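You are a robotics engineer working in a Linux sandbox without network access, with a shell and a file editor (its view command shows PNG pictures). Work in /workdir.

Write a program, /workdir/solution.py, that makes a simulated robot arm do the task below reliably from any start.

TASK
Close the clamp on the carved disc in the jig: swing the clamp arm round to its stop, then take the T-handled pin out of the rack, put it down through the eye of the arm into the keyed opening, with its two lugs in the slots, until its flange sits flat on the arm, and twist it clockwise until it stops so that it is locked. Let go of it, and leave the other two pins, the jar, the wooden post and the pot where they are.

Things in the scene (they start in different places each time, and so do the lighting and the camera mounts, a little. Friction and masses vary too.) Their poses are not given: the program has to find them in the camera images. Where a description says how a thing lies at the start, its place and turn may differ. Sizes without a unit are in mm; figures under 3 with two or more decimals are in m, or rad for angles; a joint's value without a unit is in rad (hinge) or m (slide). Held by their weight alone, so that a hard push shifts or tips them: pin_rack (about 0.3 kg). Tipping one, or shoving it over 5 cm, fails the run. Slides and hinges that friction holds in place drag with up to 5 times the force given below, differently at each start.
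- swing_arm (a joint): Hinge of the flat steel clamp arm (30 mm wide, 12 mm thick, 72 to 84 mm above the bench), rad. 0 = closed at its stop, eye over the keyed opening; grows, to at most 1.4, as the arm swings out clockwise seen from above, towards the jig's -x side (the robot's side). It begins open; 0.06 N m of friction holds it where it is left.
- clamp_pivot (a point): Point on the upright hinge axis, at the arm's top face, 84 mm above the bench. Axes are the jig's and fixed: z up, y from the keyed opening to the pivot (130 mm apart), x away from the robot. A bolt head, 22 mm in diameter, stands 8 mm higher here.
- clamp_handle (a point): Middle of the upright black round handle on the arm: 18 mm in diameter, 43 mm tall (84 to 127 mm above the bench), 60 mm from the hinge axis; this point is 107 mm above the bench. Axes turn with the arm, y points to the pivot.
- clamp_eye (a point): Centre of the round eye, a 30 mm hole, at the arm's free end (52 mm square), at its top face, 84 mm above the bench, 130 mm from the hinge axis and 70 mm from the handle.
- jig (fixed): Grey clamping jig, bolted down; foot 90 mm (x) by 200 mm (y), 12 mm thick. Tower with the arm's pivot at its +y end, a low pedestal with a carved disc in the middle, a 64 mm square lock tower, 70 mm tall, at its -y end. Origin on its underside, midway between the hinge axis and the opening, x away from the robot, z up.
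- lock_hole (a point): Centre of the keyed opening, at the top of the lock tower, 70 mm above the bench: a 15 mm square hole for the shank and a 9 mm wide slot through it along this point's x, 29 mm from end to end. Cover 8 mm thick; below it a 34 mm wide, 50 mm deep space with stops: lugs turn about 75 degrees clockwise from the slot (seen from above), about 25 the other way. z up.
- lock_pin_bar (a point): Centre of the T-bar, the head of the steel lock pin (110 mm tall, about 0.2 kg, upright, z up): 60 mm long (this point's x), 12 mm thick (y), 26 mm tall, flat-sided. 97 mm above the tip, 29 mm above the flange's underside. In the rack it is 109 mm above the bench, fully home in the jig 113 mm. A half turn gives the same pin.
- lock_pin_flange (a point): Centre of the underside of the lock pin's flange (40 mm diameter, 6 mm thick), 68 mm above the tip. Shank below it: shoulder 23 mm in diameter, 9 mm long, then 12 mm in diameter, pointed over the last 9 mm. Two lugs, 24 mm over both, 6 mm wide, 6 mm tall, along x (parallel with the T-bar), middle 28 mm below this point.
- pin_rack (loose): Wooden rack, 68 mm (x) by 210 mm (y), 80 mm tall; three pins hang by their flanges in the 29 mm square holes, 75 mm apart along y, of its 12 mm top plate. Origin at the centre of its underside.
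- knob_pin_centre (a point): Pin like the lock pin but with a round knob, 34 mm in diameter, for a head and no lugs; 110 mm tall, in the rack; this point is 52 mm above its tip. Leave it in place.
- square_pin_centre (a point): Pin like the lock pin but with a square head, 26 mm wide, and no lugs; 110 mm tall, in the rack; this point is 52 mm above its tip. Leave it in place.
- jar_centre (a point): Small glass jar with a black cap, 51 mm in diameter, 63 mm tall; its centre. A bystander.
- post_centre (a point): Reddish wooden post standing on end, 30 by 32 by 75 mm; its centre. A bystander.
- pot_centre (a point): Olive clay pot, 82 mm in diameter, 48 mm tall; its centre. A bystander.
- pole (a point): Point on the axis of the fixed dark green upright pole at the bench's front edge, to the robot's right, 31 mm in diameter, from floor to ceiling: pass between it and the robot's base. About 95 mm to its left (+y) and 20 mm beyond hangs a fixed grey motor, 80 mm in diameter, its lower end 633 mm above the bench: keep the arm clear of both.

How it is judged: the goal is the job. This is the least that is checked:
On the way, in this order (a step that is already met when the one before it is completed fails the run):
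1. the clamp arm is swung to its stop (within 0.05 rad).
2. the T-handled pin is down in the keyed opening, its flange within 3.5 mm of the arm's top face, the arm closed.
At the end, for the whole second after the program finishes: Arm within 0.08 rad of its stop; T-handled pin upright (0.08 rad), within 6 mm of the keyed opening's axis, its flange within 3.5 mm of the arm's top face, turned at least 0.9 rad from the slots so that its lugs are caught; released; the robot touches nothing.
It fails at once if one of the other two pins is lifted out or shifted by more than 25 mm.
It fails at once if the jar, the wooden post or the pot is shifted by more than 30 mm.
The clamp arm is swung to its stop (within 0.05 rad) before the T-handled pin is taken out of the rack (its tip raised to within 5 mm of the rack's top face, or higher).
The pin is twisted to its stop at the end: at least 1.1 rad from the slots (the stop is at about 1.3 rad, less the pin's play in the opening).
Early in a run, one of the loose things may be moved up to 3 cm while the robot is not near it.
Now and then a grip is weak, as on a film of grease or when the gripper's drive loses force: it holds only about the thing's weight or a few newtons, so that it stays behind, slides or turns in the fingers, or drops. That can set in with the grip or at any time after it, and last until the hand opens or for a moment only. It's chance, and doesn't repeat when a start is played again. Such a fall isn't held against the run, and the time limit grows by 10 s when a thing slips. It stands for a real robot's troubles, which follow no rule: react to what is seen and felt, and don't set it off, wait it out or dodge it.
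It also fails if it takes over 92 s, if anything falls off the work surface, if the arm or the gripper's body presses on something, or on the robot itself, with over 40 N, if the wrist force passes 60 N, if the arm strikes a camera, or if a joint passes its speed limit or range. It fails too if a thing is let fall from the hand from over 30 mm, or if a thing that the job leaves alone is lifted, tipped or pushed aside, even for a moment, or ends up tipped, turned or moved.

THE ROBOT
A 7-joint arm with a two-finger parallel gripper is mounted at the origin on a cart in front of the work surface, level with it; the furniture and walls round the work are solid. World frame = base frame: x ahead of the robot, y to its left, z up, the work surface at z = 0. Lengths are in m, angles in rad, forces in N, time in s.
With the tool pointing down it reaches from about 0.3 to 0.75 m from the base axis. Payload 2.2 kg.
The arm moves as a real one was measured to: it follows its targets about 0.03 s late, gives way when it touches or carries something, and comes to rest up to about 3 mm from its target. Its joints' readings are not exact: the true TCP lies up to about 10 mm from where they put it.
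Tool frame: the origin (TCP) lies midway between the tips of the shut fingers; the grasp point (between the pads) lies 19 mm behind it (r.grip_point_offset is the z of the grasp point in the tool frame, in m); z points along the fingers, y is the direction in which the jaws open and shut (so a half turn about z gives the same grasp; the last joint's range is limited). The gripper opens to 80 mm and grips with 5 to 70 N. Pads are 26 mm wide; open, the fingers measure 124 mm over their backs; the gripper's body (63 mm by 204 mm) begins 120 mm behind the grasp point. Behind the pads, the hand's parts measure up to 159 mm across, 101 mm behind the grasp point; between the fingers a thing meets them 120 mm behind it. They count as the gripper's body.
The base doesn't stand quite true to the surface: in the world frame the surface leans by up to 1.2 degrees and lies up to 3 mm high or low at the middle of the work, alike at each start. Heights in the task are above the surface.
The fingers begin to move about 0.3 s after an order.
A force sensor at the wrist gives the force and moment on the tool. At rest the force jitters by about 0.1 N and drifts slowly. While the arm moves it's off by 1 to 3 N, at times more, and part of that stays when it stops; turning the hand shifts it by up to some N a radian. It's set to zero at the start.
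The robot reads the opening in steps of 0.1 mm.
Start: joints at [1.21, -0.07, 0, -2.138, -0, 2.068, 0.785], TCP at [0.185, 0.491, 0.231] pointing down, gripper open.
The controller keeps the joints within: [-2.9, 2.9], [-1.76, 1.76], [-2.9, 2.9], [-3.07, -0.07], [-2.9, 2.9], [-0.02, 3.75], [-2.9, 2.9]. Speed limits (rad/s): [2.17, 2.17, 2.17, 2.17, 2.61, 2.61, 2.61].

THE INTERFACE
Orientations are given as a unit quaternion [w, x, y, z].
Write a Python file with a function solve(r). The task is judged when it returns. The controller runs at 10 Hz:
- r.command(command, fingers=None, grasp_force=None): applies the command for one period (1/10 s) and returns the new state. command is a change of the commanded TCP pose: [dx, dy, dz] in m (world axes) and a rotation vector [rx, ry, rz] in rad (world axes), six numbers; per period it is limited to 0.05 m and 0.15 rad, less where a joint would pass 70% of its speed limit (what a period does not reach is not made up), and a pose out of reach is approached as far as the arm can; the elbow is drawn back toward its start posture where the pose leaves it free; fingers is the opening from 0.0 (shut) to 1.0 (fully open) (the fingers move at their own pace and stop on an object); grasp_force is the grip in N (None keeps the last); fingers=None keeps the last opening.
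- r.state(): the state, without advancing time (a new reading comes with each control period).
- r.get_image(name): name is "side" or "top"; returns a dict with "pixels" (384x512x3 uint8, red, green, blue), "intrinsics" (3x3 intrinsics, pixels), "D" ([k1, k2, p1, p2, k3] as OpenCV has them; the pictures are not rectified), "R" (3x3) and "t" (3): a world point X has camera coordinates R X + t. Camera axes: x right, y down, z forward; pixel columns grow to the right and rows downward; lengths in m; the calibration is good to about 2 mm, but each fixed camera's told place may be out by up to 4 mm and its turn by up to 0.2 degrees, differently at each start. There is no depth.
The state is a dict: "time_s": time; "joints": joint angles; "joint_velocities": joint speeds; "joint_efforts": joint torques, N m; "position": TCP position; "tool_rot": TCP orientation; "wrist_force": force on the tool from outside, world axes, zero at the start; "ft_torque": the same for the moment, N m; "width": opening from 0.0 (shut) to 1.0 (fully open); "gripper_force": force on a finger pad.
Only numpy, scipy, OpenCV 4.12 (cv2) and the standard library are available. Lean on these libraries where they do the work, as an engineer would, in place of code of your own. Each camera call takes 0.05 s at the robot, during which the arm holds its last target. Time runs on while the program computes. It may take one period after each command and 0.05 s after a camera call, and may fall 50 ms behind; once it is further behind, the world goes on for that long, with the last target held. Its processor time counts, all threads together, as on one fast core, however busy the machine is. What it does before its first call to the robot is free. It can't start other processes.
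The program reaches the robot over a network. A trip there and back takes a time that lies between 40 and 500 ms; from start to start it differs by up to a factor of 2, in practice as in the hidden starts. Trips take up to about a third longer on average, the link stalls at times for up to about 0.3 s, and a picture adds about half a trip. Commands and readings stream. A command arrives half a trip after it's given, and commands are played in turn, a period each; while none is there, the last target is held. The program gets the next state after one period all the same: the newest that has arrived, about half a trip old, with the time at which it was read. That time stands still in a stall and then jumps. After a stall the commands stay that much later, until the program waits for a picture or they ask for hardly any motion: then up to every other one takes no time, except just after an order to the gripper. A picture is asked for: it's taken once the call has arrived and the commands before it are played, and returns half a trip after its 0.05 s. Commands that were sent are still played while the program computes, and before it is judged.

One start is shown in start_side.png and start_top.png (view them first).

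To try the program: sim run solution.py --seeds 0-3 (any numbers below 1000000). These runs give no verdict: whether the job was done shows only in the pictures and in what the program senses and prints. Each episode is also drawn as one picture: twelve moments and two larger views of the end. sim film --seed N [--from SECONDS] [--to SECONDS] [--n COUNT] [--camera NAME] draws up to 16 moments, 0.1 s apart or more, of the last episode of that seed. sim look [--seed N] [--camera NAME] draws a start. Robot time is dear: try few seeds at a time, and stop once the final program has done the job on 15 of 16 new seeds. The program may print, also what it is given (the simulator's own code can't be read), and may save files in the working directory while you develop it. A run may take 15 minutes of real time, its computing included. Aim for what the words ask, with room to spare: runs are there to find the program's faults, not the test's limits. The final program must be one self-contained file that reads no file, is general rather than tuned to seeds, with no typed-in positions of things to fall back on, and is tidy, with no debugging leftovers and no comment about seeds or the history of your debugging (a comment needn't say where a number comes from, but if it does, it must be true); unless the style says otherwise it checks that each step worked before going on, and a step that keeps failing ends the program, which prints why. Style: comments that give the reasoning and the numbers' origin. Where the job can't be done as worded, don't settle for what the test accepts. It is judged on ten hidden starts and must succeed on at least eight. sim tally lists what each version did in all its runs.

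View /workdir/start_side.png

View /workdir/start_top.png

```bash
cd /workdir; ls -la; sim --help; sim run --help; sim look --help; sim film --help; nproc; python3 -V; python3 -c "import matplotlib; print(matplotlib.__version__)"
```

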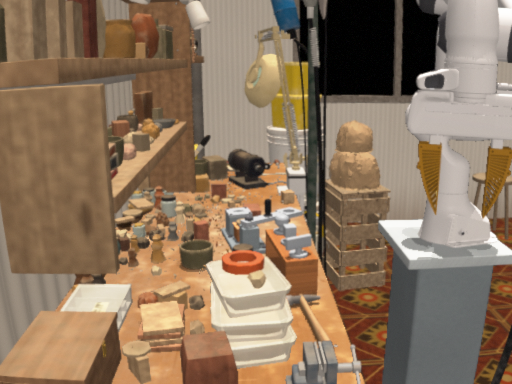

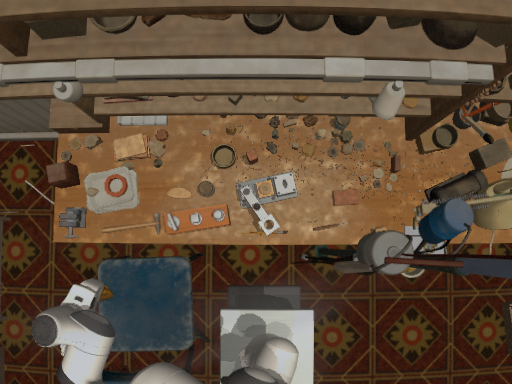

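```text
total 604
drwxr-xr-x  3 agent agent   4096 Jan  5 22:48 .
drwxr-xr-x 23 root  root    4096 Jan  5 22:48 ..
drwxr-xr-x  2 agent agent   4096 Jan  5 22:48 pics
-rw-r--r--  1 agent agent 287743 Jan  1  1970 start_side.png
-rw-r--r--  1 agent agent 314098 Jan  1  1970 start_top.png
usage: sim [-h] {run,look,film,tally} ...

positional arguments:
  {run,look,film,tally}

options:
  -h, --help            show this help message and exit
usage: sim run [-h] [--seeds SEEDS] [--film] program

positional arguments:
  program

options:
  -h, --help     show this help message and exit
  --seeds SEEDS
  --film
usage: sim look [-h] [--seed SEED] [--camera CAMERA]

options:
  -h, --help       show this help message and exit
  --seed SEED
  --camera CAMERA
usage: sim film [-h] [--seed SEED] [--from START] [--to STOP] [--n N]
                [--camera CAMERA]

options:
  -h, --help       show this help message and exit
  --seed SEED
  --from START
  --to STOP
  --n N
  --camera CAMERA
4
Python 3.13.15
Traceback (most recent call last):
  File "<string>", line 1, in <module>
    import matplotlib; print(matplotlib.__version__)
    ^^^^^^^^^^^^^^^^^
ModuleNotFoundError: No module named 'matplotlib'
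```

```bash
cd /workdir; sim tally; for s in 0 1 2; do sim look --seed $s; done; ls pics; mkdir -p data
cat > grab.py <<'E'
import numpy as np, pickle, time
def solve(r):
    s=r.state(); print(s)
    out={'s':s}
    for n in ['top','side','top','side']:
        im=r.get_image(n); out.setdefault(n,[]).append(im); print(r.state()['time_s'])
    for n in ['top','side']:
        print({k:v for k,v in out[n][0].items() if k!='pixels'})
    print(r.grip_point_offset, [a for a in dir(r) if a[0]!='_'])
    pickle.dump(out,open('data/g_%d.pkl'%time.time_ns(),'wb'))
E
sim run grab.py --seeds 0-1; ls data pics
```

```text
no runs yet
picture: /workdir/pics/look_1.png
picture: /workdir/pics/look_2.png
picture: /workdir/pics/look_3.png
look_1.png
look_2.png
look_3.png
seed 0: ran (2.38 s)
  peaks (forces smoothed over 0.04 s; joint_speed as a share of its limit): {'wrist_N': 0.02, 'joint_speed': 0.0}
  printed:
    {'time_s': 0.0, 'joints': array([ 1.20973190e+00, -7.10026197e-02,  2.03055796e-05, -2.14072881e+00,
            1.61125054e-05,  2.06796973e+00,  7.85035642e-01]), 'joint_velocities': array([-1.54690327e-03, -8.24625687e-04, -1.42994050e-03,  1.59920517e-04,
            9.85387188e-04,  2.65549825e-03,  1.30695960e-05]), 'joint_efforts': array([  0.23837299, -28.37554256,   0.16259207,  23.52889887,
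             0.55397292,   2.64500408,   0.07800266]), 'position': array([0.18509645, 0.490208  , 0.23030668]), 'tool_rot': array([ 4.94197648e-04,  8.22584580e-01,  5.68642100e-01, -7.26013691e-04]), 'wrist_force': array([0., 0., 0.]), 'ft_torque': array([-0.00166265, -0.00107546, -0.00250089]), 'gripper_force': 0.0, 'width': 0.9996894409937889}
    0.1917
    0.4667
    0.7417
    1.0083
    {'intrinsics': array([[458.73467192,   0.        , 254.47811569],
           [  0.        , 458.73467192, 192.30457061],
           [  0.        ,   0.        ,   1.        ]]), 'D': array([-0.1513343,  0.       ,  0.       ,  0.       ,  0.       ]), 'R': array([[ 0.00409062, -0.99998051, -0.00471565],
           [-0.99325405, -0.00351653, -0.11590523],
           [ 0.11588639,  0.00515796, -0.99324908]]), 't': array([0.04303073, 0.54434791, 1.50568344])}
    {'intrinsics': array([[509.87379697,   0.        , 263.06483418],
           [  0.        , 509.87379697, 195.11722853],
           [  0.        ,   0.        ,   1.        ]]), 'D': array([-0.20881404,  0.        ,  0.        ,  0.        ,  0.        ]), 'R': array([[-0.99957258,  0.02052738, -0.02081551],
           [ 0.02545615,  0.26104005, -0.96499227],
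           [-0.01437508, -0.96510969, -0.26145102]]), 't': array([0.51730136, 0.11554151, 1.39309456])}
    -0.0189 ['MotionError', 'command', 'get_image', 'grip_point_offset', 'state']
seed 1: ran (2.07 s)
  peaks (forces smoothed over 0.04 s; joint_speed as a share of its limit): {'wrist_N': 0.02, 'joint_speed': 0.0}
  printed:
    {'time_s': 0.0, 'joints': array([ 1.20975459e+00, -7.09818282e-02, -1.13334005e-05, -2.14075139e+00,
            2.25212925e-05,  2.06802974e+00,  7.84990800e-01]), 'joint_velocities': array([-0.00131873, -0.00024514,  0.00154707,  0.0015098 ,  0.00118126,
            0.00147108,  0.00046011]), 'joint_efforts': array([  0.23897084, -28.37109395,   0.16473068,  23.53419444,
             0.55793569,   2.64671266,   0.07793301]), 'position': array([0.18510168, 0.49021355, 0.23029055]), 'tool_rot': array([ 4.86210085e-04,  8.22575229e-01,  5.68655639e-01, -7.21424227e-04]), 'wrist_force': array([0., 0., 0.]), 'ft_torque': array([ 0.0024679 , -0.00564645,  0.00167056]), 'gripper_force': 0.0, 'width': 0.9996894409937889}
    0.15
    0.3417
    0.5333
    0.725
    {'intrinsics': array([[458.73467192,   0.        , 254.47811569],
           [  0.        , 458.73467192, 192.30457061],
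           [  0.        ,   0.        ,   1.        ]]), 'D': array([-0.1513343,  0.       ,  0.       ,  0.       ,  0.       ]), 'R': array([[-1.93370594e-02, -9.99812106e-01, -1.35275323e-03],
           [-9.95458516e-01,  1.93789623e-02, -9.32030000e-02],
           [ 9.32117027e-02, -4.55662227e-04, -9.95646208e-01]]), 't': array([0.03497295, 0.5111187 , 1.51476703])}
    {'intrinsics': array([[509.87379697,   0.        , 263.06483418],
           [  0.        , 509.87379697, 195.11722853],
           [  0.        ,   0.        ,   1.        ]]), 'D': array([-0.20881404,  0.        ,  0.        ,  0.        ,  0.        ]), 'R': array([[-0.99926186,  0.03542106, -0.01486913],
           [ 0.02427939,  0.28237511, -0.95899677],
           [-0.02977001, -0.95864991, -0.28302667]]), 't': array([0.51235901, 0.10574998, 1.41528809])}
    -0.0189 ['MotionError', 'command', 'get_image', 'grip_point_offset', 'state']
2 run
data:
g_1799214904111123446.pkl
g_1799214904462197737.pkl

pics:
look_1.png
look_2.png
look_3.png
```

View /workdir/pics/look_1.png

```bash
cd /workdir; sim tally; cat > crop.py <<'E'
import pickle,glob,cv2,numpy as np
rows=[]
for f in sorted(glob.glob('data/g_*.pkl'))[:2]:
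    d=pickle.load(open(f,'rb'))
    t=d['top'][0]['pixels'][135:255,150:330]; s=d['side'][0]['pixels'][180:300,200:330]
    print(np.std(d['top'][0]['pixels'].astype(float)-d['top'][1]['pixels']))
    for n in ['top','side']: print(-d[n][0]['R'].T@d[n][0]['t'])
    rows.append(np.hstack([cv2.resize(x,None,fx=6,fy=6,interpolation=cv2.INTER_CUBIC) for x in (t,s)]))
cv2.imwrite('pics/c.png',np.vstack(rows)[...,::-1])
E
python3 crop.py
```

View /workdir/pics/c.png

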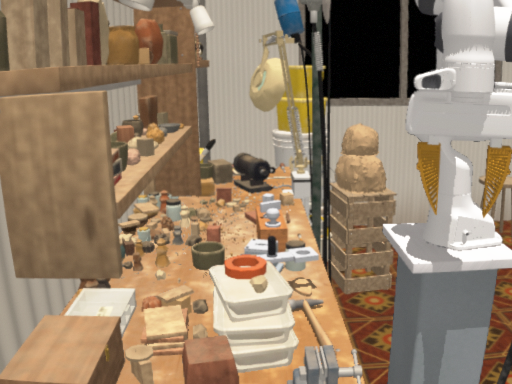

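```text
version 1, grab.py: 2 runs, on seeds 0-1; peak wrist force 0 N, highest fall 0 mm, largest shift of a thing to be left alone 0 mm
The program as it stands hasn't run.
2.2622353390779404
[0.36827973 0.02575165 1.55585716]
[0.55154642 1.30875633 0.5095965 ]
2.1698518322495244
[0.36601153 0.03717785 1.55881438]
[0.53416486 1.30370926 0.48649055]
```

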